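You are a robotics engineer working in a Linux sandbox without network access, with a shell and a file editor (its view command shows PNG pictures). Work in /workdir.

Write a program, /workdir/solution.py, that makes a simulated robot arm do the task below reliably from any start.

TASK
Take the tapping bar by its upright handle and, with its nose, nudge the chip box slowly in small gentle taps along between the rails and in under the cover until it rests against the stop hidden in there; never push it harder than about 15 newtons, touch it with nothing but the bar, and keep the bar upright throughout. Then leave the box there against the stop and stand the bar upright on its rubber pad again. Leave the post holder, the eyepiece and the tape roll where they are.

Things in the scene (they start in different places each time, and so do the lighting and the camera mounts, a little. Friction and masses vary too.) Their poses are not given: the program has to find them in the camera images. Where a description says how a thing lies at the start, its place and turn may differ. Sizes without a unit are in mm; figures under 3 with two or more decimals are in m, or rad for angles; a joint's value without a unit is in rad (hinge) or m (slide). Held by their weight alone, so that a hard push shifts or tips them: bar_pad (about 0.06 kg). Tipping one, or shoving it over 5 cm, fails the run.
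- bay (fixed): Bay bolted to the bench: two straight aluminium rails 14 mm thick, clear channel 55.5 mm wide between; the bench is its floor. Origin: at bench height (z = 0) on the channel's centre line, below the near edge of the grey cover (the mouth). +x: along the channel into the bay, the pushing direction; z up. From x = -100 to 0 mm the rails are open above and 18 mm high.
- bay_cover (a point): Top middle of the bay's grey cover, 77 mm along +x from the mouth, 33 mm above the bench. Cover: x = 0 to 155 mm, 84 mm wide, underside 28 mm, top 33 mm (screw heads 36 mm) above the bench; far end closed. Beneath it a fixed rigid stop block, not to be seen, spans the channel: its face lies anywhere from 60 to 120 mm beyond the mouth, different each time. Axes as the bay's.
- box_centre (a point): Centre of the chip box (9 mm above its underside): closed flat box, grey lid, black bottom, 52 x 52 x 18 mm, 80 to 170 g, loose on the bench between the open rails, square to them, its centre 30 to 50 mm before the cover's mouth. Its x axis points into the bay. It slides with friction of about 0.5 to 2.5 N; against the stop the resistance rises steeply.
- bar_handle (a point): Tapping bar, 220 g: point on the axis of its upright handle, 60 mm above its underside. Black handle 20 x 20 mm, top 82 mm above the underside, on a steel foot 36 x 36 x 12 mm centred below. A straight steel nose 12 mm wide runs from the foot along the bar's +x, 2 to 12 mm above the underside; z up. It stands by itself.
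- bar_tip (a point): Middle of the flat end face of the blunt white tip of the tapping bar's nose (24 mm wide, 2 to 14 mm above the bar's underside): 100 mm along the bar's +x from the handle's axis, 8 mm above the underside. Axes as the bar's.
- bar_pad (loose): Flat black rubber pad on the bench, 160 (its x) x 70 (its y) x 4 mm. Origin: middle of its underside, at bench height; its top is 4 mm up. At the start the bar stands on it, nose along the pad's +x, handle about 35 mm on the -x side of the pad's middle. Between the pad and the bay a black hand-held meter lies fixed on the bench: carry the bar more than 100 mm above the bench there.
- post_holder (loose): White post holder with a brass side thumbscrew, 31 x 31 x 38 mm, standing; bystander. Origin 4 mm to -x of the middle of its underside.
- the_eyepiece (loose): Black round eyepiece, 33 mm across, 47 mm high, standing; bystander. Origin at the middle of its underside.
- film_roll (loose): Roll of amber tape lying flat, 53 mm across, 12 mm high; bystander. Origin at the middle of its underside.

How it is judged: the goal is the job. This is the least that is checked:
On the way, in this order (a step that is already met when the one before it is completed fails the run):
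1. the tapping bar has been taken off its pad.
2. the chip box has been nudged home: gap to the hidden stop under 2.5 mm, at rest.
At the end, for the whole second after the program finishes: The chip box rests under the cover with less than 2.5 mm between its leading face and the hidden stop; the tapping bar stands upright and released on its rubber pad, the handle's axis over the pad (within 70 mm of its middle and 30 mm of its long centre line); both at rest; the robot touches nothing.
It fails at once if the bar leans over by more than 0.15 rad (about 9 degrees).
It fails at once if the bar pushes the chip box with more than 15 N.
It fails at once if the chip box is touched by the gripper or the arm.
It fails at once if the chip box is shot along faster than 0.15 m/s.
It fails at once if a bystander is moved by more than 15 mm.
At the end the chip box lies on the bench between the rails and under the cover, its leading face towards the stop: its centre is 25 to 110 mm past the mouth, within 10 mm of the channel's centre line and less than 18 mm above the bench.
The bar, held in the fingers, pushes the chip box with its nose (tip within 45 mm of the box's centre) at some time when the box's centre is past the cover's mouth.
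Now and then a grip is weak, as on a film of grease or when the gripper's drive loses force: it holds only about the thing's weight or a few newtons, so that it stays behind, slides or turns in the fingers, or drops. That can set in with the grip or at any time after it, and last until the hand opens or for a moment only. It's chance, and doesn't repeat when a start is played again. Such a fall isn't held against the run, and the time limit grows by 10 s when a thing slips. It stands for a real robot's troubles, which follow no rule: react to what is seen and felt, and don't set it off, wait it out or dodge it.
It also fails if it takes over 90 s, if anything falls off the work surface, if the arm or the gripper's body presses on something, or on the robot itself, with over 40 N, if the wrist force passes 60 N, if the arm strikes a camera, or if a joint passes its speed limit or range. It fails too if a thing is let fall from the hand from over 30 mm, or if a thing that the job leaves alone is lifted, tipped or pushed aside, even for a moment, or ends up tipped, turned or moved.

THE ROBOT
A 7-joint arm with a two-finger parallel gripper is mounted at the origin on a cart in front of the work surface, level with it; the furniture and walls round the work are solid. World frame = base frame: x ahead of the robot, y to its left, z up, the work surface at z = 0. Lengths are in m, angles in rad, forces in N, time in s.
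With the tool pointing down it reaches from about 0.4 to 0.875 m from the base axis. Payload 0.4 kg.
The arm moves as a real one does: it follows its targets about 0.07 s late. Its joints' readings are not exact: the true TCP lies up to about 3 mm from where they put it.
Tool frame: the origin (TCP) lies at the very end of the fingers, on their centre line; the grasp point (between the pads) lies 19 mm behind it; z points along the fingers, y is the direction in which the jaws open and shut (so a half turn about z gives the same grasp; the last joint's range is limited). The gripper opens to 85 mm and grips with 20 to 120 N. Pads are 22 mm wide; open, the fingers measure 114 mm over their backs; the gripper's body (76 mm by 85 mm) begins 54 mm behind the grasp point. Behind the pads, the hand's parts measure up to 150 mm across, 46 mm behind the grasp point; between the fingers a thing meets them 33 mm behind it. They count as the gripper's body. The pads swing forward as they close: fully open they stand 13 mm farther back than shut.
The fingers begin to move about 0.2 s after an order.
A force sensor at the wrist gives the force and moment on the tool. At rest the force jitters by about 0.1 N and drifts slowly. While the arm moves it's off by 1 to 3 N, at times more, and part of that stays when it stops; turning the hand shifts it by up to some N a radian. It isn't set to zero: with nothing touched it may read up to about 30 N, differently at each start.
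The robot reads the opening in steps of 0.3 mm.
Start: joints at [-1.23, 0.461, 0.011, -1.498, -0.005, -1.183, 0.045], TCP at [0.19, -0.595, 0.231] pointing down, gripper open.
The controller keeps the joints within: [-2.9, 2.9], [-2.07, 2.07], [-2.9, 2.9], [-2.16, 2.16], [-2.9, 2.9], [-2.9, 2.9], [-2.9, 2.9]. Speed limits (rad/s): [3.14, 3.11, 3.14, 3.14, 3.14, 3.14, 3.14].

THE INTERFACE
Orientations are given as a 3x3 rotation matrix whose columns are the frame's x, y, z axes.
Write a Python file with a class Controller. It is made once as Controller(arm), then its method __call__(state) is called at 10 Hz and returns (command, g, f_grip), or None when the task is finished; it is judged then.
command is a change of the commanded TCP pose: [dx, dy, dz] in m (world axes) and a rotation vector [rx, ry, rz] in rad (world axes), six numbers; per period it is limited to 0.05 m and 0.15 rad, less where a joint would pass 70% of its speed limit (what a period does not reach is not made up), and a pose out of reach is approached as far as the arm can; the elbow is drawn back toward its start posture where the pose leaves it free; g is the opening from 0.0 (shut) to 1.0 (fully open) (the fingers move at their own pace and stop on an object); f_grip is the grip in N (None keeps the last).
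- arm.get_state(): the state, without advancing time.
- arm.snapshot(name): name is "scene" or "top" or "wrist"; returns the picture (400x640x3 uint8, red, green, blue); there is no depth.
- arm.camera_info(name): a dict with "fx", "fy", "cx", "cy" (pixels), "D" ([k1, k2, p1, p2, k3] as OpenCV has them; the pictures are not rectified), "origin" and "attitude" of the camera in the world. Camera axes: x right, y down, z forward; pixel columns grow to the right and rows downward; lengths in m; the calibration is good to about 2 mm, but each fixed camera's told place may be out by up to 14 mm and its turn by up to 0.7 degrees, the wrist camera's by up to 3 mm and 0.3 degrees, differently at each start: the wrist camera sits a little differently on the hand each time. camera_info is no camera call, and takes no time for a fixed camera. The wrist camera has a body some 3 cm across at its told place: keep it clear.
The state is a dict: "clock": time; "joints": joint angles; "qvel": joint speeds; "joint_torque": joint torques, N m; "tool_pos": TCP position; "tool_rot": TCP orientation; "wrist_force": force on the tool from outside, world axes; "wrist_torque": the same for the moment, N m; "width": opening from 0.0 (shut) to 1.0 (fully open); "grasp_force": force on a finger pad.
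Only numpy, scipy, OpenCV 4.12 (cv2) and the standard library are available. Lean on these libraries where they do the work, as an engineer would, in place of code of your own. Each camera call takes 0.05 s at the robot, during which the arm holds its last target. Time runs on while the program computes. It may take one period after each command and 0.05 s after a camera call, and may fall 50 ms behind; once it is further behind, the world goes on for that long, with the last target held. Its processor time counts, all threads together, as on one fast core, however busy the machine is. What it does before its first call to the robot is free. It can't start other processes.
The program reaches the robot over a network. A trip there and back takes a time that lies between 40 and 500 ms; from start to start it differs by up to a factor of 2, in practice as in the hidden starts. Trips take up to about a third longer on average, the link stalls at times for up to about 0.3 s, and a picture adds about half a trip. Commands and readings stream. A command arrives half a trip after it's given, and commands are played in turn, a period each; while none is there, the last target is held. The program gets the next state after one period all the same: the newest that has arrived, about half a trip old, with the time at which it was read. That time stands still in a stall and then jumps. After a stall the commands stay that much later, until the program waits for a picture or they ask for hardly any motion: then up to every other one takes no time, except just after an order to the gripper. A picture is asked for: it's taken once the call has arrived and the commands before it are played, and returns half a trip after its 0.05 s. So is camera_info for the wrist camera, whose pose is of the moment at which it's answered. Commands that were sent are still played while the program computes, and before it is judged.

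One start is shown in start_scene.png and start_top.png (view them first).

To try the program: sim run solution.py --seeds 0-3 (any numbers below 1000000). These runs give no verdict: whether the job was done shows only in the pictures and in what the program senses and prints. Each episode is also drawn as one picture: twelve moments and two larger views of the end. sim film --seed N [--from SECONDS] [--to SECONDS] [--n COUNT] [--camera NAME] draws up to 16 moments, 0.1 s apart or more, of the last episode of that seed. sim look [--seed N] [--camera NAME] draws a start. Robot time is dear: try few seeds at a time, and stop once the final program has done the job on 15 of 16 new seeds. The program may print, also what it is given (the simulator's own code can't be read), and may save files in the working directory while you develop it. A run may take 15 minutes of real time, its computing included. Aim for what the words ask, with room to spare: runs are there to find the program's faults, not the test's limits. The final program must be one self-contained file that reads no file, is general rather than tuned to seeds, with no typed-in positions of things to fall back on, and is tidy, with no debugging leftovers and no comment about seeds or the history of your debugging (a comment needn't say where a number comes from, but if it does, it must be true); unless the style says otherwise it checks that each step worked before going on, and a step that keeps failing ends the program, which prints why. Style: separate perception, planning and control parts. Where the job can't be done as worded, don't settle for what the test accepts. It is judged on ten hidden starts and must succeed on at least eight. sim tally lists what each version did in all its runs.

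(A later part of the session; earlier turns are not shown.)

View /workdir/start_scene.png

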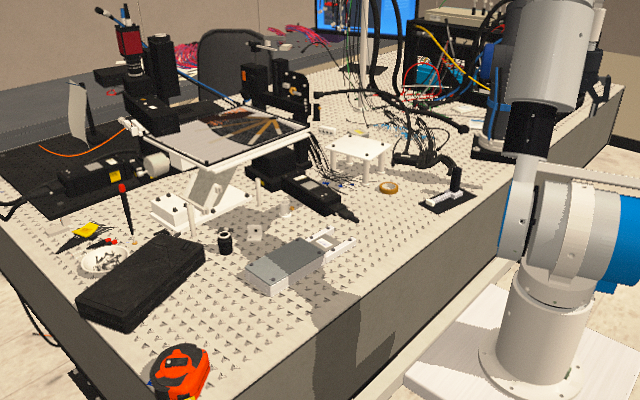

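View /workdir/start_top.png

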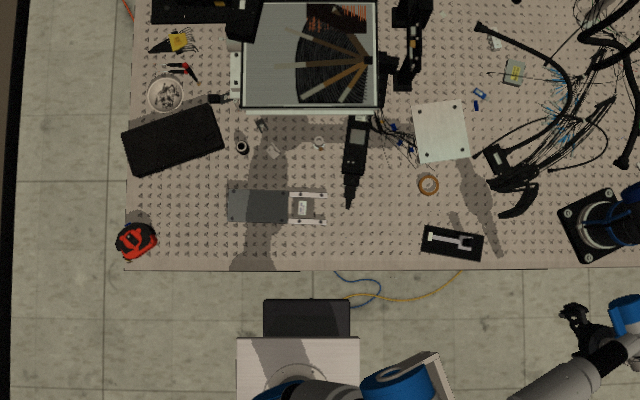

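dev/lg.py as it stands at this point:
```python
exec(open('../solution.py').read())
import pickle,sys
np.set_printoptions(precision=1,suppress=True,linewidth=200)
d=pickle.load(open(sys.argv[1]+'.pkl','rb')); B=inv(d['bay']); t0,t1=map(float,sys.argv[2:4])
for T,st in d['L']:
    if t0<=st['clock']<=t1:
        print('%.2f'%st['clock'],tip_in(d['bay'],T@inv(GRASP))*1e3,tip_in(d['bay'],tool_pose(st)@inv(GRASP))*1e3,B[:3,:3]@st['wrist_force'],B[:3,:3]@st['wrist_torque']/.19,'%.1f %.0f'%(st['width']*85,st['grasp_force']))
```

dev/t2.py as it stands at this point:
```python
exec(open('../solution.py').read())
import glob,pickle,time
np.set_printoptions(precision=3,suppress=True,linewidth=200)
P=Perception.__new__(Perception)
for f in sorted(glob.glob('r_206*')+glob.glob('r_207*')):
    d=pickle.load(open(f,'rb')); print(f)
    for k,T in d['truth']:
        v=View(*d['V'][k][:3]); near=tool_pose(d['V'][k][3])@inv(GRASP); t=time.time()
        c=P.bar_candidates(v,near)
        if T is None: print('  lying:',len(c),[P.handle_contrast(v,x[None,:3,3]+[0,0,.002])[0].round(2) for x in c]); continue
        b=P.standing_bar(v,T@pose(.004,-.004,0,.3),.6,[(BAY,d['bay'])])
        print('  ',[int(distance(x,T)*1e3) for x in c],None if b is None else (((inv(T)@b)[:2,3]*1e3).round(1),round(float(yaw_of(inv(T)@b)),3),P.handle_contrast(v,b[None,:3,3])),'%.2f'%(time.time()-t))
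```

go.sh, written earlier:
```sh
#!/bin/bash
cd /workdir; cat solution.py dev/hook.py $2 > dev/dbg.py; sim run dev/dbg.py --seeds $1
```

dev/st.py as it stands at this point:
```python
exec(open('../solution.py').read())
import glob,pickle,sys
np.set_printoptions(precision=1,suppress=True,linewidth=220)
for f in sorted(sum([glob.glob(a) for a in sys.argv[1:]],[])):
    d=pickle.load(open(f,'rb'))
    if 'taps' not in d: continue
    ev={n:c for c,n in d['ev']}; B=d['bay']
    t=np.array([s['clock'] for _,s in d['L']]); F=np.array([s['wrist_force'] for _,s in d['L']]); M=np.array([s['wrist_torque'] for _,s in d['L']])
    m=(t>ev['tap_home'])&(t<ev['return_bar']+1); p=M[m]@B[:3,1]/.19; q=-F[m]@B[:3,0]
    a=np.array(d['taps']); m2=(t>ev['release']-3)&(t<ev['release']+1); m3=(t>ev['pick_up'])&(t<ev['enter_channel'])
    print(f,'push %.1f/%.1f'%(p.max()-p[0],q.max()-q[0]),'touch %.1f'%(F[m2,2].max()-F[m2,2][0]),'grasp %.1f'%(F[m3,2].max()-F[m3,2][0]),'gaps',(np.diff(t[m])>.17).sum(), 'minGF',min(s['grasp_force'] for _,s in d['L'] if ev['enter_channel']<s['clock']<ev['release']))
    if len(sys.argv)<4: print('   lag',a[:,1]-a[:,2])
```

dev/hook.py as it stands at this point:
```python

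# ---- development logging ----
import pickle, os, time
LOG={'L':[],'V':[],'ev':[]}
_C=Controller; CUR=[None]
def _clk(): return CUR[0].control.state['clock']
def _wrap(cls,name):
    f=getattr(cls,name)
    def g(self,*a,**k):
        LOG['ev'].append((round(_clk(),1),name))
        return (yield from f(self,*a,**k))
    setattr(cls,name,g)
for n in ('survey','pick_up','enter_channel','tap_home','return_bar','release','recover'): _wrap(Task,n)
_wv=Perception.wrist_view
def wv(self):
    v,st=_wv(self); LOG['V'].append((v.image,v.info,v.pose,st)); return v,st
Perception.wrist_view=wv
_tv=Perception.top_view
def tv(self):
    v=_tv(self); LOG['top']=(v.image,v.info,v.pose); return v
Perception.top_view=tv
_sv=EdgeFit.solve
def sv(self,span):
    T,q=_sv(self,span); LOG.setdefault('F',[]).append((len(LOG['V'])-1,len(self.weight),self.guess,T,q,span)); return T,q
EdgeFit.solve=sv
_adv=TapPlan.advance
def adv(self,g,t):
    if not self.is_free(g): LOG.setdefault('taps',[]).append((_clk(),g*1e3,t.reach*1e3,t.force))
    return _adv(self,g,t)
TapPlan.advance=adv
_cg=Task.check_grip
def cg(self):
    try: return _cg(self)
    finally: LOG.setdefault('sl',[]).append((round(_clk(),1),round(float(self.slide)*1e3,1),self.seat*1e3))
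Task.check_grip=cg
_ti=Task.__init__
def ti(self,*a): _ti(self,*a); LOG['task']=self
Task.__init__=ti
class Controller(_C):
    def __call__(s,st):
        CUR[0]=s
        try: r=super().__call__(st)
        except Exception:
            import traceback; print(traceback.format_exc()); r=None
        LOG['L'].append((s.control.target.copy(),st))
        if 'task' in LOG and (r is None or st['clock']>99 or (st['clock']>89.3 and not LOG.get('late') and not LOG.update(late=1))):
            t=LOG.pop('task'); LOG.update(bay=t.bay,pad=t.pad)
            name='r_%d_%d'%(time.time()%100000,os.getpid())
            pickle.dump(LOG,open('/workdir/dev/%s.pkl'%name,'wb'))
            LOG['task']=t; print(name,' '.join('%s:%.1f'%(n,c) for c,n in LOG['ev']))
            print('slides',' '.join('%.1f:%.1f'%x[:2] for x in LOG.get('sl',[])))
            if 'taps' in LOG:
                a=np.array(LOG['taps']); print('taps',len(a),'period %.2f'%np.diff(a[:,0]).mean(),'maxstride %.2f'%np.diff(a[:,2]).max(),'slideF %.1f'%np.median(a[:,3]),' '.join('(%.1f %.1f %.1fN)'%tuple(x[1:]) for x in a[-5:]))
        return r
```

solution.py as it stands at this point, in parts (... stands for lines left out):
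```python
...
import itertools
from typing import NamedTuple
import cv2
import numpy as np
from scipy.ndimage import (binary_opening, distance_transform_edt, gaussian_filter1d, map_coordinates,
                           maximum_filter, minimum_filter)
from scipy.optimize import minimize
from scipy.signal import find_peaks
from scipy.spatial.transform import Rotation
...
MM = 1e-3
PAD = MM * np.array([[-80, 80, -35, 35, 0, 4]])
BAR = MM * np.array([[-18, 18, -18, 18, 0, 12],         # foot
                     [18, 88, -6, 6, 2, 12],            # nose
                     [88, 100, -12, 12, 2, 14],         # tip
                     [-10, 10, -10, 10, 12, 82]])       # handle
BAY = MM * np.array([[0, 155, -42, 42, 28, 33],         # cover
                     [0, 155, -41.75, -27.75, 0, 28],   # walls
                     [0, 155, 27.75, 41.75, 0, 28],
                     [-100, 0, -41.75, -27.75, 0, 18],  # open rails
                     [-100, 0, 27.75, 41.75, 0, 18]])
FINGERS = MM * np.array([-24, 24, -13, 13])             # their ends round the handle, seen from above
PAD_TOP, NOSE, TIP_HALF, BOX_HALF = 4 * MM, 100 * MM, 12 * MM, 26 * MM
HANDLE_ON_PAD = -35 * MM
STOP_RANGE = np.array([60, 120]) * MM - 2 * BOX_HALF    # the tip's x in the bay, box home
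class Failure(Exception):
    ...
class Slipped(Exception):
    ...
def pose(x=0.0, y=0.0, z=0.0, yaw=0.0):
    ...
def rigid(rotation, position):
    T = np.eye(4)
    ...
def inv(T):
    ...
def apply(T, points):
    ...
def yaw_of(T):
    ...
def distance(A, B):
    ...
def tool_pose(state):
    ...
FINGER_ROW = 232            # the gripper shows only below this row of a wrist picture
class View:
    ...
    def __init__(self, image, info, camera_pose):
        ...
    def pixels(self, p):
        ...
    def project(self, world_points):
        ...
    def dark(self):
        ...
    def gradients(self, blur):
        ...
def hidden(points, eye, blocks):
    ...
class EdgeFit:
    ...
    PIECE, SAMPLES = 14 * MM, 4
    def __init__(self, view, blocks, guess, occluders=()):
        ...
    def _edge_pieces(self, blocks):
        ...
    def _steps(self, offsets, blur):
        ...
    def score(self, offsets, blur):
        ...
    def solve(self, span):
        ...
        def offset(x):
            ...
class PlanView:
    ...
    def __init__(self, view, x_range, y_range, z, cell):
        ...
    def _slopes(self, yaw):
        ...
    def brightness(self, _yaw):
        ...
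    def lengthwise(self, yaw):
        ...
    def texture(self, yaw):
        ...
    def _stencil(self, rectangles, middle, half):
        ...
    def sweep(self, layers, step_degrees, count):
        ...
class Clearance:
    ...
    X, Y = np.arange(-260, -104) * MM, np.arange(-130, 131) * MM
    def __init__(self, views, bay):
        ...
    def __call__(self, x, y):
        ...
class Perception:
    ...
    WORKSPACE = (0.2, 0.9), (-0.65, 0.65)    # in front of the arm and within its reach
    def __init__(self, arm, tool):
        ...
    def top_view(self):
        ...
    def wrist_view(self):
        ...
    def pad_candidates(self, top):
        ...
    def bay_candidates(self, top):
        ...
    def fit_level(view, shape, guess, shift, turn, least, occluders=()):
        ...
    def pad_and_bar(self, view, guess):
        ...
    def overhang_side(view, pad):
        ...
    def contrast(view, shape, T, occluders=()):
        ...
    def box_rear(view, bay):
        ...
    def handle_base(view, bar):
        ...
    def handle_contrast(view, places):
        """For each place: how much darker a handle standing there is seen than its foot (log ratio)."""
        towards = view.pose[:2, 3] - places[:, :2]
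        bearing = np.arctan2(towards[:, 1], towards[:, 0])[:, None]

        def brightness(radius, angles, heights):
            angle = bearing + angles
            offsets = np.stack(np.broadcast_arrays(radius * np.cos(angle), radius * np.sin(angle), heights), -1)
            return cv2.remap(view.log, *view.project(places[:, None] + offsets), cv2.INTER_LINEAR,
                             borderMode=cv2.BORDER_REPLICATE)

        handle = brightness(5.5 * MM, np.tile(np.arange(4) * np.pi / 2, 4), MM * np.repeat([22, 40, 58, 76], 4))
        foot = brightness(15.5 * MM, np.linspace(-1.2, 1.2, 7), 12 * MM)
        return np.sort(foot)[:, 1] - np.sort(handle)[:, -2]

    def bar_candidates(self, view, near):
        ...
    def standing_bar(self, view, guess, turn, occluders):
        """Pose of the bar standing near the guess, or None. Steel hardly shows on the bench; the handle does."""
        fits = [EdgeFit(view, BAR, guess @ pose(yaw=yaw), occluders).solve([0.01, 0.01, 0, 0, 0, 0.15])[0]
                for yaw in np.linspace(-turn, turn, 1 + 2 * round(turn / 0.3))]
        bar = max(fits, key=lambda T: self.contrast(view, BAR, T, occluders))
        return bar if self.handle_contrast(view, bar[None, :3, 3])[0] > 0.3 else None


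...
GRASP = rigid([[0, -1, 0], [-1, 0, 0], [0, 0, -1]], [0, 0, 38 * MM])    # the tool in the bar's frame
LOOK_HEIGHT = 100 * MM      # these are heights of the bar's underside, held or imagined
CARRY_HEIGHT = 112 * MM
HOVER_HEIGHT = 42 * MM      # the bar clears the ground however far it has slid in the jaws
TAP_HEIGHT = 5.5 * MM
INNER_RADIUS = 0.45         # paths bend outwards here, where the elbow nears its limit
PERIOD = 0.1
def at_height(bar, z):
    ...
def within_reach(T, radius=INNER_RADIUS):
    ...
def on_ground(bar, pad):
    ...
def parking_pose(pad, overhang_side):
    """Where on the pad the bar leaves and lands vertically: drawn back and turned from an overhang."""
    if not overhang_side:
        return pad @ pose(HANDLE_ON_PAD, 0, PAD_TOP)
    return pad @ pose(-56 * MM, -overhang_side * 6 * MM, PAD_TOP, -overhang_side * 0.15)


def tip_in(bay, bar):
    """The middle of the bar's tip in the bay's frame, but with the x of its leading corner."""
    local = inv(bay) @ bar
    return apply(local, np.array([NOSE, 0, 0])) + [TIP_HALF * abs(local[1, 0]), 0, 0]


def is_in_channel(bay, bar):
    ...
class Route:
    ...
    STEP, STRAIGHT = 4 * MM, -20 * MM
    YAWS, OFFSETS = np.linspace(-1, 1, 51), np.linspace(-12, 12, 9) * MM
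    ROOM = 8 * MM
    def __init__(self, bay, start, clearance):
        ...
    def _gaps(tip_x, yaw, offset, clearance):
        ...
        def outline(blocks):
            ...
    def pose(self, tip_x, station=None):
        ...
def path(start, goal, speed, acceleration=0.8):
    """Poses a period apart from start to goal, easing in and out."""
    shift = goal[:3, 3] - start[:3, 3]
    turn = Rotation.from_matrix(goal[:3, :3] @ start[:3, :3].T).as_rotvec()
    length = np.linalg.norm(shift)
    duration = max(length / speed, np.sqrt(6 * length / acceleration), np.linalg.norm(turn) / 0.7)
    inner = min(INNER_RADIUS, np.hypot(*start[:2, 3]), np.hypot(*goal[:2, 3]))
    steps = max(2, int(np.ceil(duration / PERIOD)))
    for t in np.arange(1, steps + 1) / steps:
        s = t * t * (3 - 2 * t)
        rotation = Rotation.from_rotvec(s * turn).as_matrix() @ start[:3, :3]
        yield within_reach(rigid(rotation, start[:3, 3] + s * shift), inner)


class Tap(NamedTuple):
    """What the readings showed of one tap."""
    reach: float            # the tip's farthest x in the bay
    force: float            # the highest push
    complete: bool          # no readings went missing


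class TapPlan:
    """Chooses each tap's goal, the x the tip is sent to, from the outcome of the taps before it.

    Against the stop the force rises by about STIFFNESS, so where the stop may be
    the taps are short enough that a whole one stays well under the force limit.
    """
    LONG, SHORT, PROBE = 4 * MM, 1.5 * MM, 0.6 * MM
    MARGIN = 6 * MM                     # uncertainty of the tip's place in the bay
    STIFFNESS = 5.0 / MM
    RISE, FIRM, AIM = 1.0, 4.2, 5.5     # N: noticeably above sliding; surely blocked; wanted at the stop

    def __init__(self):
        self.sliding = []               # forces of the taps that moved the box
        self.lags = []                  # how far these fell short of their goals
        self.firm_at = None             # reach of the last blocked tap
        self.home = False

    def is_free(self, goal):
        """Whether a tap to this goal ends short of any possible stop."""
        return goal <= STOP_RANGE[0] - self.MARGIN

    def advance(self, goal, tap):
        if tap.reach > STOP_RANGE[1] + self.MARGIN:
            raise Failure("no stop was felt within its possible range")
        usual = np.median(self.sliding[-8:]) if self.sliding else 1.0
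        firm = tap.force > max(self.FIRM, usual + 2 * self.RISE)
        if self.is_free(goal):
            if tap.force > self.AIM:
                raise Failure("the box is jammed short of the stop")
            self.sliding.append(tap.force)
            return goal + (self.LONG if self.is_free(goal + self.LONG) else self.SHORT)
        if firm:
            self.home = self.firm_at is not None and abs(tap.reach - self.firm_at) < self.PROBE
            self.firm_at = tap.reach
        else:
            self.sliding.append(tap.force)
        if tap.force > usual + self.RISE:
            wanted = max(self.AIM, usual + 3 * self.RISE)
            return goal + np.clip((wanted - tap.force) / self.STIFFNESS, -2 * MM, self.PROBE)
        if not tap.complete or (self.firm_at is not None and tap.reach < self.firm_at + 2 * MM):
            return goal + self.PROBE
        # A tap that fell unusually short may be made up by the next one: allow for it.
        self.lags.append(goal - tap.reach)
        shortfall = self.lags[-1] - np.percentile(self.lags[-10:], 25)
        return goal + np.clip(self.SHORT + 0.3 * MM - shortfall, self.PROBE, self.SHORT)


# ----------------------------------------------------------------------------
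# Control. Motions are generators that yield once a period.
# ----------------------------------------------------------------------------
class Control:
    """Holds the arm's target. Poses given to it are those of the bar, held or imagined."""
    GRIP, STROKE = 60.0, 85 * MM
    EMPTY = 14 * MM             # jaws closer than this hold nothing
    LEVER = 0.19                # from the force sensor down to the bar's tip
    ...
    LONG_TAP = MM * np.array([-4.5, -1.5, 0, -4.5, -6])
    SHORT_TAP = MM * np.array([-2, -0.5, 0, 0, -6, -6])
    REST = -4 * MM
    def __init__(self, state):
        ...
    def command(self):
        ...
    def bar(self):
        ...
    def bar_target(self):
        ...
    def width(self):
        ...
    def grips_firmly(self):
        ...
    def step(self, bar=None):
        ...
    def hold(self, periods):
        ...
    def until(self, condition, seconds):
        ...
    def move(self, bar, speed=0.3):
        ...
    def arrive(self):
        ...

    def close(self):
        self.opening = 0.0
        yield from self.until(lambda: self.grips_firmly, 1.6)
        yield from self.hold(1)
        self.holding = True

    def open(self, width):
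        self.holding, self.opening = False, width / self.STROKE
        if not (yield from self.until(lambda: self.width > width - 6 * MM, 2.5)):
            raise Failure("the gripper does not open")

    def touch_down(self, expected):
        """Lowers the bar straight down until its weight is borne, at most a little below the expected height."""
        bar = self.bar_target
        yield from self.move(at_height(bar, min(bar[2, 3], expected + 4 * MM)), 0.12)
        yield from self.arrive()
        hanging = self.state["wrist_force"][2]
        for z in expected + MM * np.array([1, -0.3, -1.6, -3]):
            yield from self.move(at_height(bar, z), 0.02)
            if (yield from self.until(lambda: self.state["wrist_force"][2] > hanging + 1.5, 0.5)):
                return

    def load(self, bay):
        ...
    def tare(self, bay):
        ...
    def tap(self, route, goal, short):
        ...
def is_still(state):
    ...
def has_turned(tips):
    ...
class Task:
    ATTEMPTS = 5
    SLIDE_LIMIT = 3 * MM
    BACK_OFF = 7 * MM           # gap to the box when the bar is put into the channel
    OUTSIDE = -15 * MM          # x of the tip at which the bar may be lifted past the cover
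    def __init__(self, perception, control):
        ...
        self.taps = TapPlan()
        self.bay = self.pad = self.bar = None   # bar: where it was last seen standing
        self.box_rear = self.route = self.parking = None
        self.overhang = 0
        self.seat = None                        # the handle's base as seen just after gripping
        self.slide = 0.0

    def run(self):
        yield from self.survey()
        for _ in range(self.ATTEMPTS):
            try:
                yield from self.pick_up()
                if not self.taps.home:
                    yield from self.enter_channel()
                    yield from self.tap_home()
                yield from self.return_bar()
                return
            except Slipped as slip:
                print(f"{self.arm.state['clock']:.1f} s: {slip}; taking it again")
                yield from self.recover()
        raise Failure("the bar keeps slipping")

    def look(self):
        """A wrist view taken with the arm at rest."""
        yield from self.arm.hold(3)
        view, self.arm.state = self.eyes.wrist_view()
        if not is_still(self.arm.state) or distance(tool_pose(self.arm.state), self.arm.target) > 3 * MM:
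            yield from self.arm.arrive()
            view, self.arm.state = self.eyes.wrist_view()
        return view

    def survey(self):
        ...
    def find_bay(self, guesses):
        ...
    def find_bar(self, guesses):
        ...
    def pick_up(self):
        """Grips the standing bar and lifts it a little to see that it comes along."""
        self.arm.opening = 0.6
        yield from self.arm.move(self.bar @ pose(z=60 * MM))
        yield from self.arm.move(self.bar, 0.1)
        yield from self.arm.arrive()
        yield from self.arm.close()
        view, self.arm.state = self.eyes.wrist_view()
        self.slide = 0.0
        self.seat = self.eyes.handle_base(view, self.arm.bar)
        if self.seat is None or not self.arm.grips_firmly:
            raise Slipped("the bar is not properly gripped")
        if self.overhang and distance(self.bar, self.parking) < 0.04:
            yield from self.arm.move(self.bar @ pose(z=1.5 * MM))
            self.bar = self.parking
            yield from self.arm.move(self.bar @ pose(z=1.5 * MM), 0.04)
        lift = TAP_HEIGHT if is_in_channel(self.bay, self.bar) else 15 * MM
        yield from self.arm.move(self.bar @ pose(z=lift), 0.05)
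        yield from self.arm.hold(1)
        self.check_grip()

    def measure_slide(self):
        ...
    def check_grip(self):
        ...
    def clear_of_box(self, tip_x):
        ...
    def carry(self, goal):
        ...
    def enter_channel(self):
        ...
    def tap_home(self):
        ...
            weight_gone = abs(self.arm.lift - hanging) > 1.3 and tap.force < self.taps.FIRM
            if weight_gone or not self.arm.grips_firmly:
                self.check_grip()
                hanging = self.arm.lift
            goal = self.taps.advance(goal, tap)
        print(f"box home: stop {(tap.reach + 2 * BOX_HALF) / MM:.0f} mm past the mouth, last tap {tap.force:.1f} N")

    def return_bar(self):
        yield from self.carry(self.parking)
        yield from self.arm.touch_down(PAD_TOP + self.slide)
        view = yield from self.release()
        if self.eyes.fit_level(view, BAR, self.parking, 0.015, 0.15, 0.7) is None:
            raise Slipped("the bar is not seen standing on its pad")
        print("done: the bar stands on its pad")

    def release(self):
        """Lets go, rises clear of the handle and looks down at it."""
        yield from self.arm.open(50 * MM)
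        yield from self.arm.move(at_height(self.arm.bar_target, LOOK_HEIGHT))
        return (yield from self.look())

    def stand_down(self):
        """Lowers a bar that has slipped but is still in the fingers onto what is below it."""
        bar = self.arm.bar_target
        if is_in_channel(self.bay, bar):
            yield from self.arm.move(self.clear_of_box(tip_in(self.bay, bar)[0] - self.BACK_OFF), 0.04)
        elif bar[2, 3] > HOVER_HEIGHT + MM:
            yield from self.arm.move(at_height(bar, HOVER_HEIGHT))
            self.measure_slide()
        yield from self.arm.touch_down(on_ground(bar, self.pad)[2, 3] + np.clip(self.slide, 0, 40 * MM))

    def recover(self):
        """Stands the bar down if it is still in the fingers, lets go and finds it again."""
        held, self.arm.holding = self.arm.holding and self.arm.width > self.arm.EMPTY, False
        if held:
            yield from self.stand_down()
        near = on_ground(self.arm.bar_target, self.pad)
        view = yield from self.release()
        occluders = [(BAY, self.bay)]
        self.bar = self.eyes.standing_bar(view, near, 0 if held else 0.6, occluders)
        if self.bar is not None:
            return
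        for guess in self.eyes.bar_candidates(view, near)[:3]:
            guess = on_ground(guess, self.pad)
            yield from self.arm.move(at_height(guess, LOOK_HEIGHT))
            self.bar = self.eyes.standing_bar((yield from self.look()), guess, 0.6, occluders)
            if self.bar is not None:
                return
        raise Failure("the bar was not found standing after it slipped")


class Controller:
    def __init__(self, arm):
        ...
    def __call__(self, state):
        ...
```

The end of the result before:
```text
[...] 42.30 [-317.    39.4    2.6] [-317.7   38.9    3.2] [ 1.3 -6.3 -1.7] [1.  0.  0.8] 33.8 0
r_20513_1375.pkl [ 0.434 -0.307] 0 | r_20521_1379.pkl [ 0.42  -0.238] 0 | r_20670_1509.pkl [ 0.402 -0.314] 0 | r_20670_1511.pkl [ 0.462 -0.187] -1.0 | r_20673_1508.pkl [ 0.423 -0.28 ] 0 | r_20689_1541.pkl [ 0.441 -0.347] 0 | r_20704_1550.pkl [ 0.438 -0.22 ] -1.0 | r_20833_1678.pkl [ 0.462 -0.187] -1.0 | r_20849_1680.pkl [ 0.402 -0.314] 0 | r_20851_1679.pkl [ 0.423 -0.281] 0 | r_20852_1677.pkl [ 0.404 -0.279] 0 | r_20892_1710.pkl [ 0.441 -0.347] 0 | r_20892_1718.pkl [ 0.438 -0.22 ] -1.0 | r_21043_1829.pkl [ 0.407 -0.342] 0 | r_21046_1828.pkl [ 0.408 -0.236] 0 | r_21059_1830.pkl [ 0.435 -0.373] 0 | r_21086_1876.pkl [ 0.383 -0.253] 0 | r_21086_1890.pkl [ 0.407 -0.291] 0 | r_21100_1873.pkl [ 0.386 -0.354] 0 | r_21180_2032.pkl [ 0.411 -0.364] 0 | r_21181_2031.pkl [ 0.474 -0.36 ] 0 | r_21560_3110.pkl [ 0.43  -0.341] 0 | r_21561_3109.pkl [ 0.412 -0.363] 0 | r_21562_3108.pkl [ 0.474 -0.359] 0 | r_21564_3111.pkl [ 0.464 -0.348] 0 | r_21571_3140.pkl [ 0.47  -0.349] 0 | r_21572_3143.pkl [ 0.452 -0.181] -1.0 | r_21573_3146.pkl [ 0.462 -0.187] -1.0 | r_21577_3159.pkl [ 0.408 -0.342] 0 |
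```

```bash
cd /workdir/dev; python3 - <<'E'
s=open('../solution.py').read()
s=s.replace('''hanging + 1.5, 0.5)):
                return''','''hanging + 1.5, 0.5)):
                yield from self.step(at_height(bar, self.bar[2, 3] + 0.5 * MM))     # rest, do not press
                return''').replace("pose(z=1.5 * MM)","pose(z=2.5 * MM)")
open('../solution.py','w').write(s)
E
./go.sh 12,14,135,137,168,3 | grep -v drawn; python3 st.py $(ls -t r_*|head -6); ls -t ../pics | head -6
```

```text
seed 12: ran (48.16 s, 0.53 s of it while the program computed)
  peaks (forces smoothed over 0.04 s; joint_speed as a share of its limit): {'wrist_N': 6.06, 'joint_speed': 0.36}
  printed:
    box home: stop 68 mm past the mouth, last tap 6.0 N
    done: the bar stands on its pad
    r_21732_3320 survey:0.0 pick_up:8.0 enter_channel:11.5 tap_home:16.3 return_bar:35.8 release:44.6
    slides 11.5:-0.3 12.7:-0.3 15.3:-0.5 37.2:0.0 38.5:0.0 41.3:0.0
    taps 13 period 0.77 maxstride 1.75 slideF 0.2 (13.9 12.7 0.1N) (15.4 14.4 0.2N) (16.9 15.8 0.4N) (18.4 16.0 4.4N) (18.6 16.0 6.0N)
seed 14: ran (22.27 s, 0.98 s of it while the program computed)
  peaks (forces smoothed over 0.04 s; joint_speed as a share of its limit): {'wrist_N': 3.61, 'joint_speed': 0.23}
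  printed:
    10.8 s: the grip is weak; taking it again
    stopped at 20.3 s: the bar was not found standing after it slipped
    r_21715_3318 survey:0.0 pick_up:7.3 recover:10.8 release:13.5
    slides 10.8:0.0
seed 135: ran (44.85 s, 0.54 s of it while the program computed)
  peaks (forces smoothed over 0.04 s; joint_speed as a share of its limit): {'wrist_N': 9.29, 'joint_speed': 0.33}
  printed:
    box home: stop 71 mm past the mouth, last tap 6.2 N
    done: the bar stands on its pad
    r_21729_3321 survey:0.0 pick_up:7.3 enter_channel:10.4 tap_home:15.1 return_bar:33.8 release:41.6
    slides 10.4:0.0 11.6:0.3 14.1:-0.3 35.0:0.3 36.1:0.0 38.7:0.3
    taps 15 period 0.64 maxstride 1.68 slideF 0.3 (17.4 16.0 0.4N) (18.9 17.7 0.2N) (20.4 18.5 2.0N) (21.0 18.6 4.9N) (21.1 18.6 6.2N)
seed 137: ran (44.51 s, 0.61 s of it while the program computed)
  peaks (forces smoothed over 0.04 s; joint_speed as a share of its limit): {'wrist_N': 7.91, 'joint_speed': 0.25}
  printed:
    box home: stop 66 mm past the mouth, last tap 5.7 N
    done: the bar stands on its pad
    r_21729_3319 survey:0.0 pick_up:7.9 enter_channel:12.1 tap_home:16.7 return_bar:33.3 release:41.0
    slides 12.1:0.0 13.2:0.0 15.8:0.0 34.6:0.0 35.7:0.0 38.4:-0.3
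    taps 12 period 0.71 maxstride 2.05 slideF 0.2 (13.3 12.1 0.2N) (14.8 13.1 0.2N) (16.0 14.0 3.4N) (16.5 14.1 5.6N) (16.4 14.1 5.7N)
seed 168: ran (67.77 s, 0.6 s of it while the program computed)
  peaks (forces smoothed over 0.04 s; joint_speed as a share of its limit): {'wrist_N': 16.35, 'joint_speed': 0.31}
  printed:
    10.0 s: the bar is not properly gripped; taking it again
    box home: stop 98 mm past the mouth, last tap 5.8 N
    done: the bar stands on its pad
    r_21770_3353 survey:0.0 pick_up:7.4 recover:10.0 release:12.5 pick_up:14.4 enter_channel:17.5 tap_home:22.2 return_bar:56.1 release:64.2
    slides 17.5:0.0 18.6:-0.3 21.2:0.0 57.8:0.5 58.9:0.5 61.7:-0.3
    taps 33 period 0.71 maxstride 1.88 slideF 0.2 (43.4 42.4 0.1N) (44.9 43.9 0.2N) (46.4 45.3 1.1N) (47.9 46.0 4.8N) (48.1 46.1 5.8N)
seed 3: ran (43.35 s, 0.52 s of it while the program computed)
  peaks (forces smoothed over 0.04 s; joint_speed as a share of its limit): {'wrist_N': 6.3, 'joint_speed': 0.36}
  printed:
    box home: stop 65 mm past the mouth, last tap 6.2 N
    done: the bar stands on its pad
    r_21760_3363 survey:0.0 pick_up:8.0 enter_channel:11.9 tap_home:16.7 return_bar:32.2 release:40.1
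    slides 11.9:-0.3 13.1:-0.3 15.7:-0.3 33.4:-0.3 34.5:0.0 37.4:-0.3
    taps 10 period 0.70 maxstride 1.86 slideF 0.4 (10.8 9.2 0.2N) (12.3 11.0 0.4N) (13.8 12.3 0.4N) (15.3 12.8 6.1N) (15.1 12.8 6.2N)
6 run
r_21729_3319.pkl push 5.7/5.5 touch 8.4 grasp 5.0 gaps 3 minGF 60.72192907333374
r_21729_3321.pkl push 6.8/7.0 touch 10.1 grasp 2.4 gaps 2 minGF 61.41044855117798
r_21732_3320.pkl push 6.3/6.0 touch 7.1 grasp 4.6 gaps 4 minGF 57.166035175323486
r_21760_3363.pkl push 6.5/6.5 touch 7.9 grasp 1.2 gaps 0 minGF 61.211267709732056
r_21770_3353.pkl push 6.3/6.0 touch 17.1 grasp 2.1 gaps 2 minGF 60.74420213699341
film_55_168.png
film_55_137.png
film_55_135.png
film_55_14.png
film_55_12.png
film_55_3.png
```

```bash
cd /workdir; sim film --seed 135 --from 13 --to 24 --n 12 --camera wrist; cd dev; cat > t9.py <<'E'
exec(open('../solution.py').read());exec(open('draw.py').read())
import pickle
P=Perception.__new__(Perception)
d=pickle.load(open('r_21715_3318.pkl','rb')); o=[]
k=[i for i,v in enumerate(d['V']) if v[3]['clock']>13][0]
for i in (k,k+1):
    v=View(*d['V'][i][:3]); near=on_ground(tool_pose(d['V'][i][3])@inv(GRASP),d['pad'])
    b,q=EdgeFit(v,BAR,near).solve([.01,.01,0,0,0,.15]); print(q,P.handle_contrast(v,b[None,:3,3]),P.contrast(v,BAR,b)); o.append(draw(v,[(BAR,b)],(140,380,110,250)))
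d=pickle.load(open('r_21729_3319.pkl','rb'))
o2=[cv2.resize(d['V'][i][0][110:250,140:380],None,fx=3,fy=3) for i in (2,-1)]
print(inv(d['pad'])@P.fit_level(View(*d['V'][-1][:3]),PAD,d['pad'],.02,.2,.5))
cv2.imwrite('o.png',np.vstack([np.hstack(o),np.hstack(o2)])[...,::-1])
E
python3 t9.py; python3 lg.py r_21715_3318 9.5 14|cut -c1-120; python3 lg.py r_21770_3353 9.3 10.5
```

View /workdir/dev/o.png

View /workdir/pics/part_2_135.png

```text
picture: /workdir/pics/part_2_135.png
0.9689549803733826 [0.1938448] 0.6936092
0.21718521416187286 [-0.03219748] 0.2402876
[[ 9.99999189e-01  1.27379300e-03  0.00000000e+00  1.41783364e-03]
 [-1.27379300e-03  9.99999189e-01  0.00000000e+00 -1.58520214e-04]
 [ 0.00000000e+00  0.00000000e+00  1.00000000e+00  0.00000000e+00]
 [ 0.00000000e+00  0.00000000e+00  0.00000000e+00  1.00000000e+00]]
9.51 [-336.8   82.4    4. ] [-336.6   82.3    3.7] [ 2.2 -3.2 -1.1] [ 0.1  0.2 -0.4] 45.0 0
9.60 [-336.8   82.4    4. ] [-336.8   82.4    3.6] [ 2.3 -2.9 -1.1] [ 0.1  0.2 -0.4] 31.5 0
9.70 [-336.8   82.4    4. ] [-337.    82.5    3.5] [ 0.1 -5.   0.5] [-1.6  1.8 -0.5] 19.2 60
9.80 [-336.8   82.4    6.3] [-337.    82.5    3.6] [ 2.  -3.4 -0.4] [-0.   0.6 -0.4] 19.2 60
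10.17 [-336.8   82.4   11.5] [-336.7   82.6    4.1] [ 2.4 -3.4 -3.4] [ 0.2  0.3 -0.4] 19.5 30
10.28 [-336.8   82.4   16.7] [-336.8   82.5    4.6] [ 2.4 -3.4 -3.6] [ 0.1  0.4 -0.4] 19.5 30
10.36 [-336.8   82.4   19. ] [-336.3   83.     6.5] [ 2.4 -3.2 -4.2] [ 0.1  0.3 -0.3] 19.5 30
10.46 [-336.8   82.4   19. ] [-335.5   83.8   11.1] [ 2.3 -2.6 -4. ] [ 0.2  0.4 -0.4] 19.5 30
10.57 [-336.8   82.4   16.1] [-335.6   83.7   16.9] [ 2.7 -3.6 -2.8] [ 0.2  0.3 -0.4] 19.5 30
10.90 [-336.8   82.4   10.9] [-337.1   82.3   20.4] [ 2.6 -3.  -3.4] [ 0.2  0.3 -0.4] 19.5 30
11.00 [-336.8   82.4    8. ] [-337.2   82.2   20.5] [ 2.3 -3.1 -3.7] [ 0.2  0.3 -0.3] 19.5 30
11.09 [-336.8   82.4    8. ] [-338.6   81.2   19.8] [ 1.8 -3.8 -2.5] [ 0.2  0.4 -0.4] 19.5 30
11.19 [-336.8   82.4    8. ] [-339.5   80.1   15.6] [ 1.9 -3.6 -3.3] [ 0.2  0.3 -0.4] 19.5 30
11.30 [-336.8   82.4    8. ] [-339.3   80.2   11.2] [ 1.4 -3.9 -2.9] [ 0.1  0.4 -0.4] 19.5 30
11.38 [-336.8   82.4    8. ] [-338.5   81.     9.9] [ 2.  -3.1 -3.3] [ 0.2  0.3 -0.4] 19.5 30
11.50 [-336.8   82.4    6.5] [-338.    81.5    9.5] [ 2.1 -3.1 -3.4] [ 0.2  0.3 -0.4] 19.5 30
11.59 [-336.8   82.4    5. ] [-337.8   81.8    9.3] [ 2.3 -3.4 -3.4] [ 0.2  0.3 -0.3] 19.5 30
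11.71 [-336.8   82.4    5. ] [-337.6   81.9    9.1] [ 2.2 -3.2 -3. ] [ 0.2  0.3 -0.4] 19.5 30
11.80 [-336.8   82.4    5. ] [-337.6   81.9    8. ] [ 2.1 -3.4 -3.1] [ 0.2  0.3 -0.4] 19.5 30
11.90 [-336.8   82.4    5. ] [-337.3   82.2    6.1] [ 2.4 -3.3 -3.7] [ 0.2  0.3 -0.4] 19.5 30
12.00 [-336.8   82.4    5. ] [-337.    82.4    5.4] [ 2.3 -3.2 -3.5] [ 0.2  0.3 -0.4] 19.5 30
12.11 [-336.8   82.4    5. ] [-337.1   82.4    5.4] [ 2.  -3.1 -3.5] [ 0.2  0.3 -0.4] 19.5 30
12.18 [-336.8   82.4    5. ] [-337.1   82.4    5.4] [ 2.2 -3.2 -3.4] [ 0.2  0.3 -0.4] 19.5 30
12.29 [-336.8   82.4    4.3] [-337.1   82.4    5.4] [ 2.2 -3.1 -3.4] [ 0.2  0.4 -0.4] 19.5 30
12.40 [-336.8   82.4    3.7] [-337.1   82.4    5.4] [ 2.2 -3.1 -3.4] [ 0.2  0.3 -0.4] 19.5 30
12.48 [-336.8   82.4    3.7] [-337.1   82.4    5.4] [ 2.2 -3.2 -3.4] [ 0.2  0.4 -0.4] 19.5 30
12.59 [-336.8   82.4    3.7] [-337.4   82.1    5.3] [ 2.3 -3.4 -3.2] [ 0.1  0.3 -0.4] 19.5 30
12.68 [-336.8   82.4    3.7] [-337.3   82.1    5.1] [ 2.1 -3.4 -3.1] [ 0.2  0.3 -0.4] 19.5 30
12.80 [-336.8   82.4    3.7] [-337.3   82.1    5. ] [ 2.3 -3.3 -3.5] [ 0.2  0.3 -0.4] 19.5 30
12.89 [-336.8   82.4    3.7] [-337.4   82.1    5. ] [ 2.3 -3.3 -3.4] [ 0.2  0.3 -0.4] 19.5 30
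13.00 [-336.8   82.4    3.1] [-337.3   82.1    4.9] [ 2.4 -3.2 -3.3] [ 0.2  0.3 -0.4] 19.5 30
13.07 [-336.8   82.4    2.4] [-337.2   82.2    4.6] [ 2.4 -3.1 -3.7] [ 0.2  0.3 -0.4] 19.5 30
13.20 [-336.8   82.4    2.4] [-337.2   82.3    4.4] [ 2.4 -3.3 -3.3] [ 0.2  0.3 -0.4] 19.5 30
13.29 [-336.8   82.4    2.4] [-337.3   82.1    4. ] [ 2.2 -3.3 -3.2] [ 0.2  0.3 -0.4] 19.5 30
13.40 [-336.8   82.4    3.9] [-337.3   82.1    3.4] [ 2.2 -3.5  0.5] [-0.2 -0.2 -0.4] 19.5 30
13.51 [-336.8   82.4    3.9] [-337.3   82.1    3.3] [ 2.5 -3.1  1.4] [-0.1 -0.3 -0.4] 19.5 30
13.58 [-336.8   82.4    3.9] [-337.3   82.1    3.3] [ 2.7 -3.2  1.6] [ 0.  -0.4 -0.4] 19.5 30
13.69 [-336.8   82.4    3.9] [-337.3   82.1    3.3] [ 2.4 -3.4  1. ] [-0.1 -0.3 -0.4] 19.5 30
13.80 [-336.8   82.4    3.9] [-337.3   82.2    3.3] [ 1.3 -3.9 -0.3] [-0.7  1.  -0.4] 19.5 30
13.88 [-336.8   82.4    3.9] [-336.9   82.6    3.4] [ 2.1 -2.8 -1.4] [ 0.2  0.1 -0.4] 23.2 0
14.00 [-336.8   82.4    3.9] [-336.7   82.7    3.4] [ 2.2 -3.3 -1.1] [ 0.1  0.2 -0.4] 40.1 0
9.34 [-350.2   66.9    4. ] [-350.2   67.2    3.6] [-2.8 -2.4 -4.3] [ 0.1  0.8 -0.5] 51.0 0
9.43 [-350.2   66.9    4. ] [-350.3   67.2    3.6] [-2.6 -2.4 -4.5] [ 0.1  0.8 -0.5] 40.4 0
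9.53 [-350.2   66.9    4. ] [-350.3   67.2    3.6] [-2.7 -2.6 -4.5] [ 0.1  0.8 -0.5] 25.2 0
9.62 [-350.2   66.9    4. ] [-350.2   67.     3.6] [-0.9 -2.5  1.3] [ 0.4 -1.  -0.5] 19.2 62
9.74 [-350.2   66.9    4. ] [-350.2   66.9    3.6] [-1.  -2.4 -0.1] [ 0.4 -0.5 -0.5] 19.2 61
10.06 [-350.2   66.9    4. ] [-350.3   67.3    3.7] [-2.4 -2.4 -5.8] [-0.   0.6 -0.5] 19.8 18
10.17 [-350.2   66.9    4.5] [-350.4   67.2    4.1] [-2.6 -2.9 -6.2] [-0.   0.6 -0.5] 19.8 18
10.27 [-350.2   66.9    5. ] [-350.6   67.3    4.3] [-2.5 -2.4 -6.3] [ 0.1  0.5 -0.5] 19.8 18
10.36 [-350.2   66.9    5. ] [-350.7   67.2    4.5] [-2.7 -2.2 -6.2] [ 0.3  0.9 -0.5] 19.8 18
10.46 [-350.2   66.9    5. ] [-350.7   67.     5. ] [-2.9 -2.8 -6.6] [ 0.   1.  -0.5] 19.2 61
```

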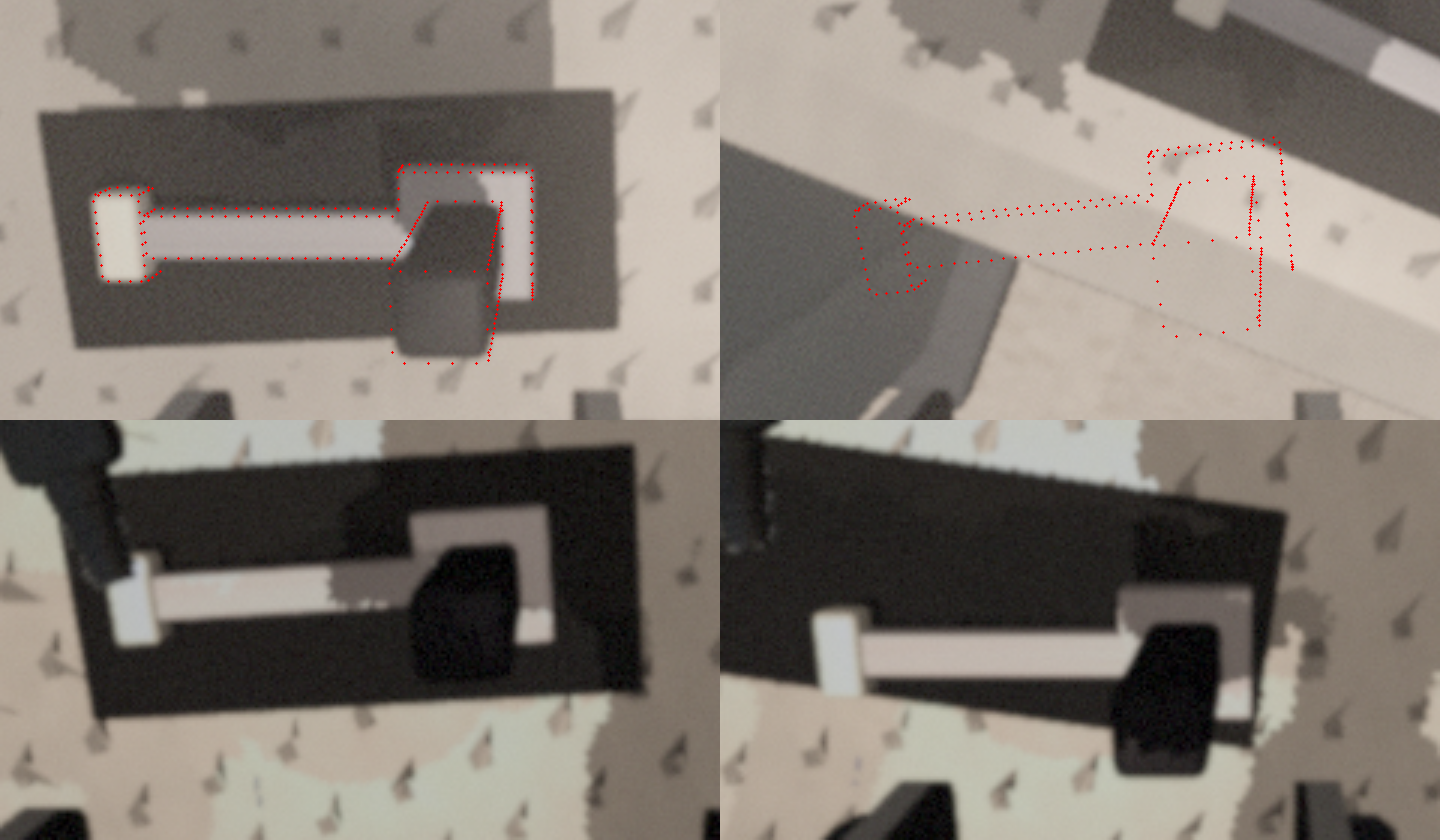

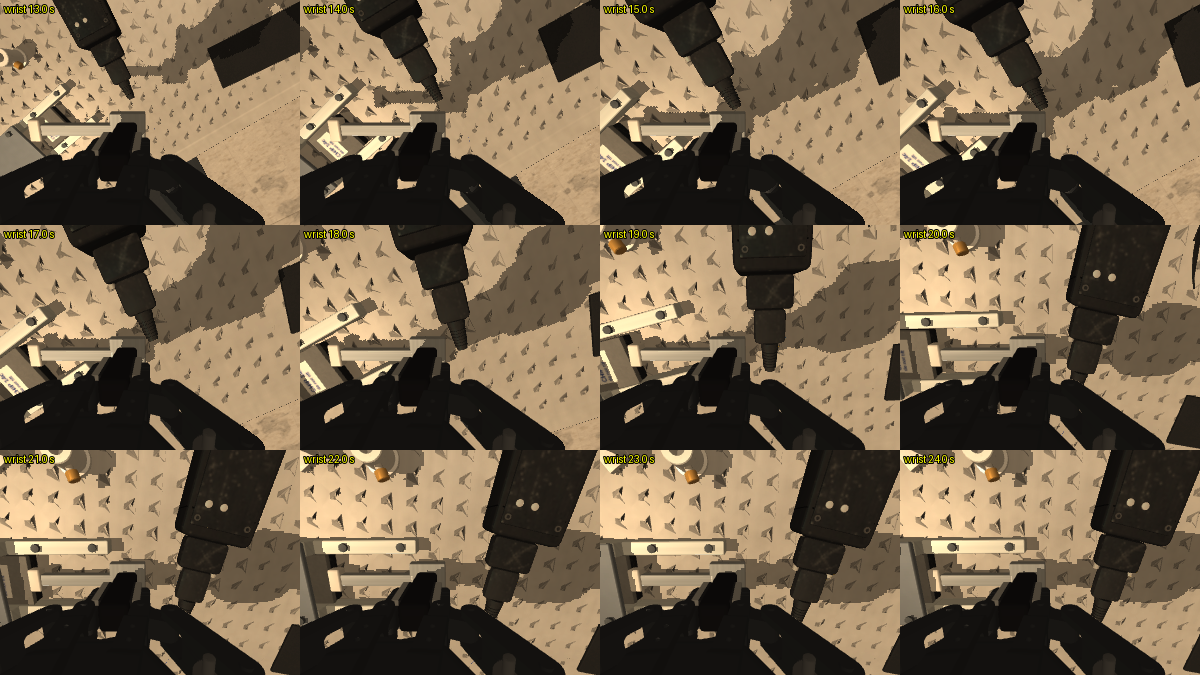

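```bash
cd /workdir/dev; python3 - <<'E'
s=open('../solution.py').read()
def sub(a,b,new):
    global s
    i=s.index(a); j=s.index(b,i); s=s[:i]+new+s[j:]
s=s.replace("np.sort(handle)[:, -2]","np.sort(handle)[:, -5]")
sub("        fits = [EdgeFit(view, BAR, guess @ pose(yaw=yaw)","\n\n# -----",'''        fits = [EdgeFit(view, BAR, guess @ pose(yaw=yaw), occluders).solve([0.01, 0.01, 0, 0, 0, 0.15])
                for yaw in np.linspace(-turn, turn, 1 + 2 * round(turn / 0.3))]
        bar, found = max(fits, key=lambda fit: self.contrast(view, BAR, fit[0], occluders))
        handle = self.handle_contrast(view, bar[None, :3, 3])[0]
        return bar if (found > 0.35 and handle > 0.25) or (found > 0.75 and handle > 0.1) else None
''')
s=s.replace("pose(-56 * MM, -overhang_side * 6 * MM, PAD_TOP, -overhang_side * 0.15)","pose(-53 * MM, -overhang_side * 5 * MM, PAD_TOP, -overhang_side * 0.13)")
s=s.replace("self.arm.opening = 0.6","self.arm.opening = self.arm.OPEN / self.arm.STROKE").replace("self.arm.open(50 * MM)","self.arm.open()")
sub("    def open(self, width)","            raise Failure(\"the gripper does not",'''    def open(self):
        self.holding, self.opening = False, self.OPEN / self.STROKE
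        if not (yield from self.until(lambda: self.width > self.OPEN - 6 * MM, 2.5)):
''')
s=s.replace("    EMPTY = 14 * MM ","    OPEN = 46 * MM\n    EMPTY = 14 * MM ")
sub("    def run(self):","    def look(self)",'''    def run(self):
        yield from self.survey()
        for _ in range(self.ATTEMPTS):
            try:
                yield from self.pick_up()
                if not self.taps.home:
                    yield from self.enter_channel()
                    yield from self.tap_home()
                yield from self.carry(self.parking)
                yield from self.arm.touch_down(PAD_TOP + self.slide)
            except Slipped as slip:
                print(f"{self.arm.state['clock']:.1f} s: {slip}")
                yield from self.stand_down()
            yield from self.let_go()
            if self.taps.home and is_parked(self.bar, self.pad):
                print("done: the bar stands on its pad")
                return
        raise Failure("the bar keeps slipping")

''')
sub("    def return_bar(self)","        occluders = [(BAY",'''    def stand_down(self):
        """Lowers a bar that has slipped, if it is still in the fingers, onto what is below it."""
        self.arm.holding = False
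        bar = self.arm.bar_target
        if self.arm.width < self.arm.EMPTY:
            return
        if is_in_channel(self.bay, bar):
            yield from self.arm.move(self.clear_of_box(tip_in(self.bay, bar)[0] - self.BACK_OFF), 0.04)
        elif bar[2, 3] > HOVER_HEIGHT + MM:
            yield from self.arm.move(at_height(bar, HOVER_HEIGHT))
            self.measure_slide()
        yield from self.arm.touch_down(on_ground(bar, self.pad)[2, 3] + np.clip(self.slide, 0, 40 * MM))

    def let_go(self):
        """Opens, rises clear of the handle and finds where the bar stands."""
        dropped = self.arm.width < self.arm.EMPTY
        near = on_ground(self.arm.bar_target, self.pad)
        yield from self.arm.open()
        yield from self.arm.move(at_height(near, LOOK_HEIGHT))
        view = yield from self.look()
''')
s=s.replace("0 if held else 0.6","0.6 if dropped else 0").replace("the bar was not found standing after it slipped","the bar was not found standing upright")
s=s.replace('''def tip_in(''','''def is_parked(bar, pad):
    x, y, _ = (inv(pad) @ bar)[:3, 3]
    return -62 * MM < x < -10 * MM and abs(y) < 16 * MM and abs(yaw_of(inv(pad) @ bar)) < 0.35


def tip_in(''')
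open('../solution.py','w').write(s)
h=open('hook.py').read()
h=h.replace("'return_bar','release','recover'","'carry','let_go','stand_down'")
open('hook.py','w').write(h)
t=open('st.py').read()
t=t.replace("ev={n:c for c,n in d['ev']}","ev={n:c for c,n in d['ev']}; ev['return_bar']=ev['carry']; ev['release']=ev['let_go']")
open('st.py','w').write(t)
E
python3 t2.py | grep -v lying | cut -c1-150
cat > x_slip.py <<'E'
_cmd=Control.command; S={'n':0,'left':0}
def cmd(self):
    st,g,f=_cmd(self); t=LOG.get('task')
    if t is not None and t.route is not None and self.holding and S['left']==0:
        x,y,z=tip_in(t.bay,self.bar_target); W=WHEN[S['n']] if S['n']<len(WHEN) else None
        hit={'short':x>.005 and not t.taps.home,'long':-.055<x<-.04 and z<.007,'out':t.taps.home and x<-.013 and x>-.05 and .007<z<.012,
             'entry':x>-.1 and .02<z<.03 and not t.taps.sliding and st[2]<0,'land':t.taps.home and x<-.2 and z<.03,'lift':x<-.2 and .008<z<.018 and st[2]>0,None:False}[W]
        if hit: S['left']=3; S['n']+=1; print('inject',W,_clk())
    if S['left']: S['left']-=1; g=.27
    return st,g,f
Control.command=cmd
E
(echo "WHEN=['short','out']"; cat x_slip.py) > xa.py; (echo "WHEN=['entry','land']"; cat x_slip.py) > xb.py;  (echo "WHEN=['lift','long']"; cat x_slip.py) > xc.py
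(./go.sh 9,14 dev/xa.py; ./go.sh 16,14 dev/xb.py; ./go.sh 12,3 dev/xc.py) | grep -v drawn
```

```text
r_20670_1509.pkl
   [97, 154, 6, 90, 148, 105, 122, 155, 152] (array([-1.8, -1.3]), 0.001, array([1.37], dtype=float32)) 0.36
   [2, 77, 191, 119, 84, 125] (array([-2.3, -5.3]), 0.751, array([1.367], dtype=float32)) 0.28
r_20670_1511.pkl
   [1, 54, 144, 94, 88, 35, 83, 134] (array([-1.3,  0.9]), -0.016, array([0.991], dtype=float32)) 0.35
   [2, 108, 87] (array([-1.6,  2.2]), -0.027, array([1.031], dtype=float32)) 0.32
r_20673_1508.pkl
   [1, 97, 148, 106, 135, 39, 43, 157] (array([-0.4, -1. ]), -0.004, array([1.45], dtype=float32)) 0.33
   [1, 79, 112, 107, 125, 141, 141] (array([-2.1, -6. ]), 0.735, array([1.301], dtype=float32)) 0.31
r_20689_1541.pkl
   [0, 153, 101, 89, 115, 132, 64, 117, 186, 153, 132] (array([-0.8,  0.3]), -0.01, array([1.403], dtype=float32)) 0.33
   [12, 78, 115, 163, 177] (array([ 1.4, -1.8]), 0.24, array([1.272], dtype=float32)) 0.31
r_20704_1550.pkl
   [2, 97, 152, 153] (array([-1.8, -2.2]), 0.0, array([0.851], dtype=float32)) 0.34
   [1, 122, 83] (array([ 0. , -1.3]), 0.0, array([0.826], dtype=float32)) 0.36
seed 9: ran (63.5 s, 0.4 s of it while the program computed)
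  peaks (forces smoothed over 0.04 s; joint_speed as a share of its limit): {'wrist_N': 14.86, 'joint_speed': 0.25}
  printed:
    inject short 26.8667
    27.7 s: the bar slid 5 mm
    box home: stop 68 mm past the mouth, last tap 6.8 N
    inject out 44.0083
    44.8 s: the bar slid 22 mm
    done: the bar stands on its pad
    r_21910_3515 survey:0.0 pick_up:7.6 enter_channel:11.6 carry:11.6 tap_home:16.4 stand_down:27.7 let_go:28.5 pick_up:30.4 enter_channel:33.3 tap_home:33.9 carry:43.5 stand_down:44.8 let_go:47.6 pick_up:49.4 carry:52.3 let_go:59.9
    slides 11.6:0.0 12.7:0.0 15.4:0.3 27.7:5.2 33.3:0.0 44.8:22.5 52.3:0.0 53.2:0.3 54.3:0.3 57.0:-0.3
    taps 15 period 1.24 maxstride 1.87 slideF 0.3 (14.9 13.8 0.3N) (16.4 15.2 0.3N) (17.9 16.0 3.3N) (18.3 16.1 7.0N) (18.0 16.1 6.8N)
seed 14: stopped at 63.79 s: the force at the wrist passed 60 N (63.79 s, 0.47 s of it while the program computed)
  peaks (forces smoothed over 0.04 s; joint_speed as a share of its limit): {'wrist_N': 60.73, 'joint_speed': 0.24}
  printed:
    inject short 26.2167
    27.1 s: the bar slid 6 mm
    box home: stop 98 mm past the mouth, last tap 7.8 N
    inject out 60.7333
    61.5 s: the bar slid 7 mm
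2 run
seed 16: ran (53.33 s, 0.56 s of it while the program computed)
  peaks (forces smoothed over 0.04 s; joint_speed as a share of its limit): {'wrist_N': 38.74, 'joint_speed': 0.27}
  printed:
    inject entry 18.2167
    21.1 s: the bar slid 5 mm
    box home: stop 67 mm past the mouth, last tap 6.9 N
    inject land 49.1083
    done: the bar stands on its pad
    r_21969_3550 survey:0.0 pick_up:10.9 enter_channel:14.2 carry:14.2 tap_home:18.9 stand_down:21.1 let_go:22.0 pick_up:23.9 enter_channel:26.8 tap_home:27.3 carry:43.7 let_go:50.0
    slides 14.2:0.0 15.3:0.0 17.9:0.3 21.1:5.0 26.8:0.0 45.1:0.0 46.2:0.0 48.9:-0.3
    taps 12 period 0.70 maxstride 2.15 slideF 0.3 (13.0 11.5 0.3N) (14.4 13.6 0.3N) (15.9 14.6 1.1N) (17.4 14.8 6.3N) (17.2 14.8 6.9N)
seed 14: ran (25.56 s, 0.39 s of it while the program computed)
  peaks (forces smoothed over 0.04 s; joint_speed as a share of its limit): {'wrist_N': 16.05, 'joint_speed': 0.24}
  printed:
    10.2 s: the bar is not properly gripped
    inject entry 20.8917
    stopped at 24.1 s: the box is jammed short of the stop
    r_21947_3551 survey:0.0 pick_up:7.5 stand_down:10.2 let_go:11.4 pick_up:13.4 enter_channel:16.7 carry:16.7 tap_home:21.6
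    slides 16.7:-0.2 17.9:0.0 20.6:0.3 22.3:2.0 23.1:2.0
2 run
seed 12: ran (18.58 s, 0.48 s of it while the program computed)
  peaks (forces smoothed over 0.04 s; joint_speed as a share of its limit): {'wrist_N': 45.6, 'joint_speed': 0.23}
  printed:
    inject lift 10.8333
    11.5 s: the bar slid 10 mm
    stopped at 17.1 s: the arm does not reach its target
    r_22000_3590 survey:0.0 pick_up:8.0 stand_down:11.5
    slides 11.5:10.0
seed 3: stopped at 17.49 s: the force at the wrist passed 60 N (17.49 s, 0.53 s of it while the program computed)
  peaks (forces smoothed over 0.04 s; joint_speed as a share of its limit): {'wrist_N': 60.18, 'joint_speed': 0.31}
  printed:
    inject lift 10.875
    11.6 s: the bar slid 8 mm
    stopped at 17.4 s: the arm does not reach its target
    r_22000_3591 survey:0.0 pick_up:7.8 stand_down:11.6
    slides 11.6:8.0
2 run
```

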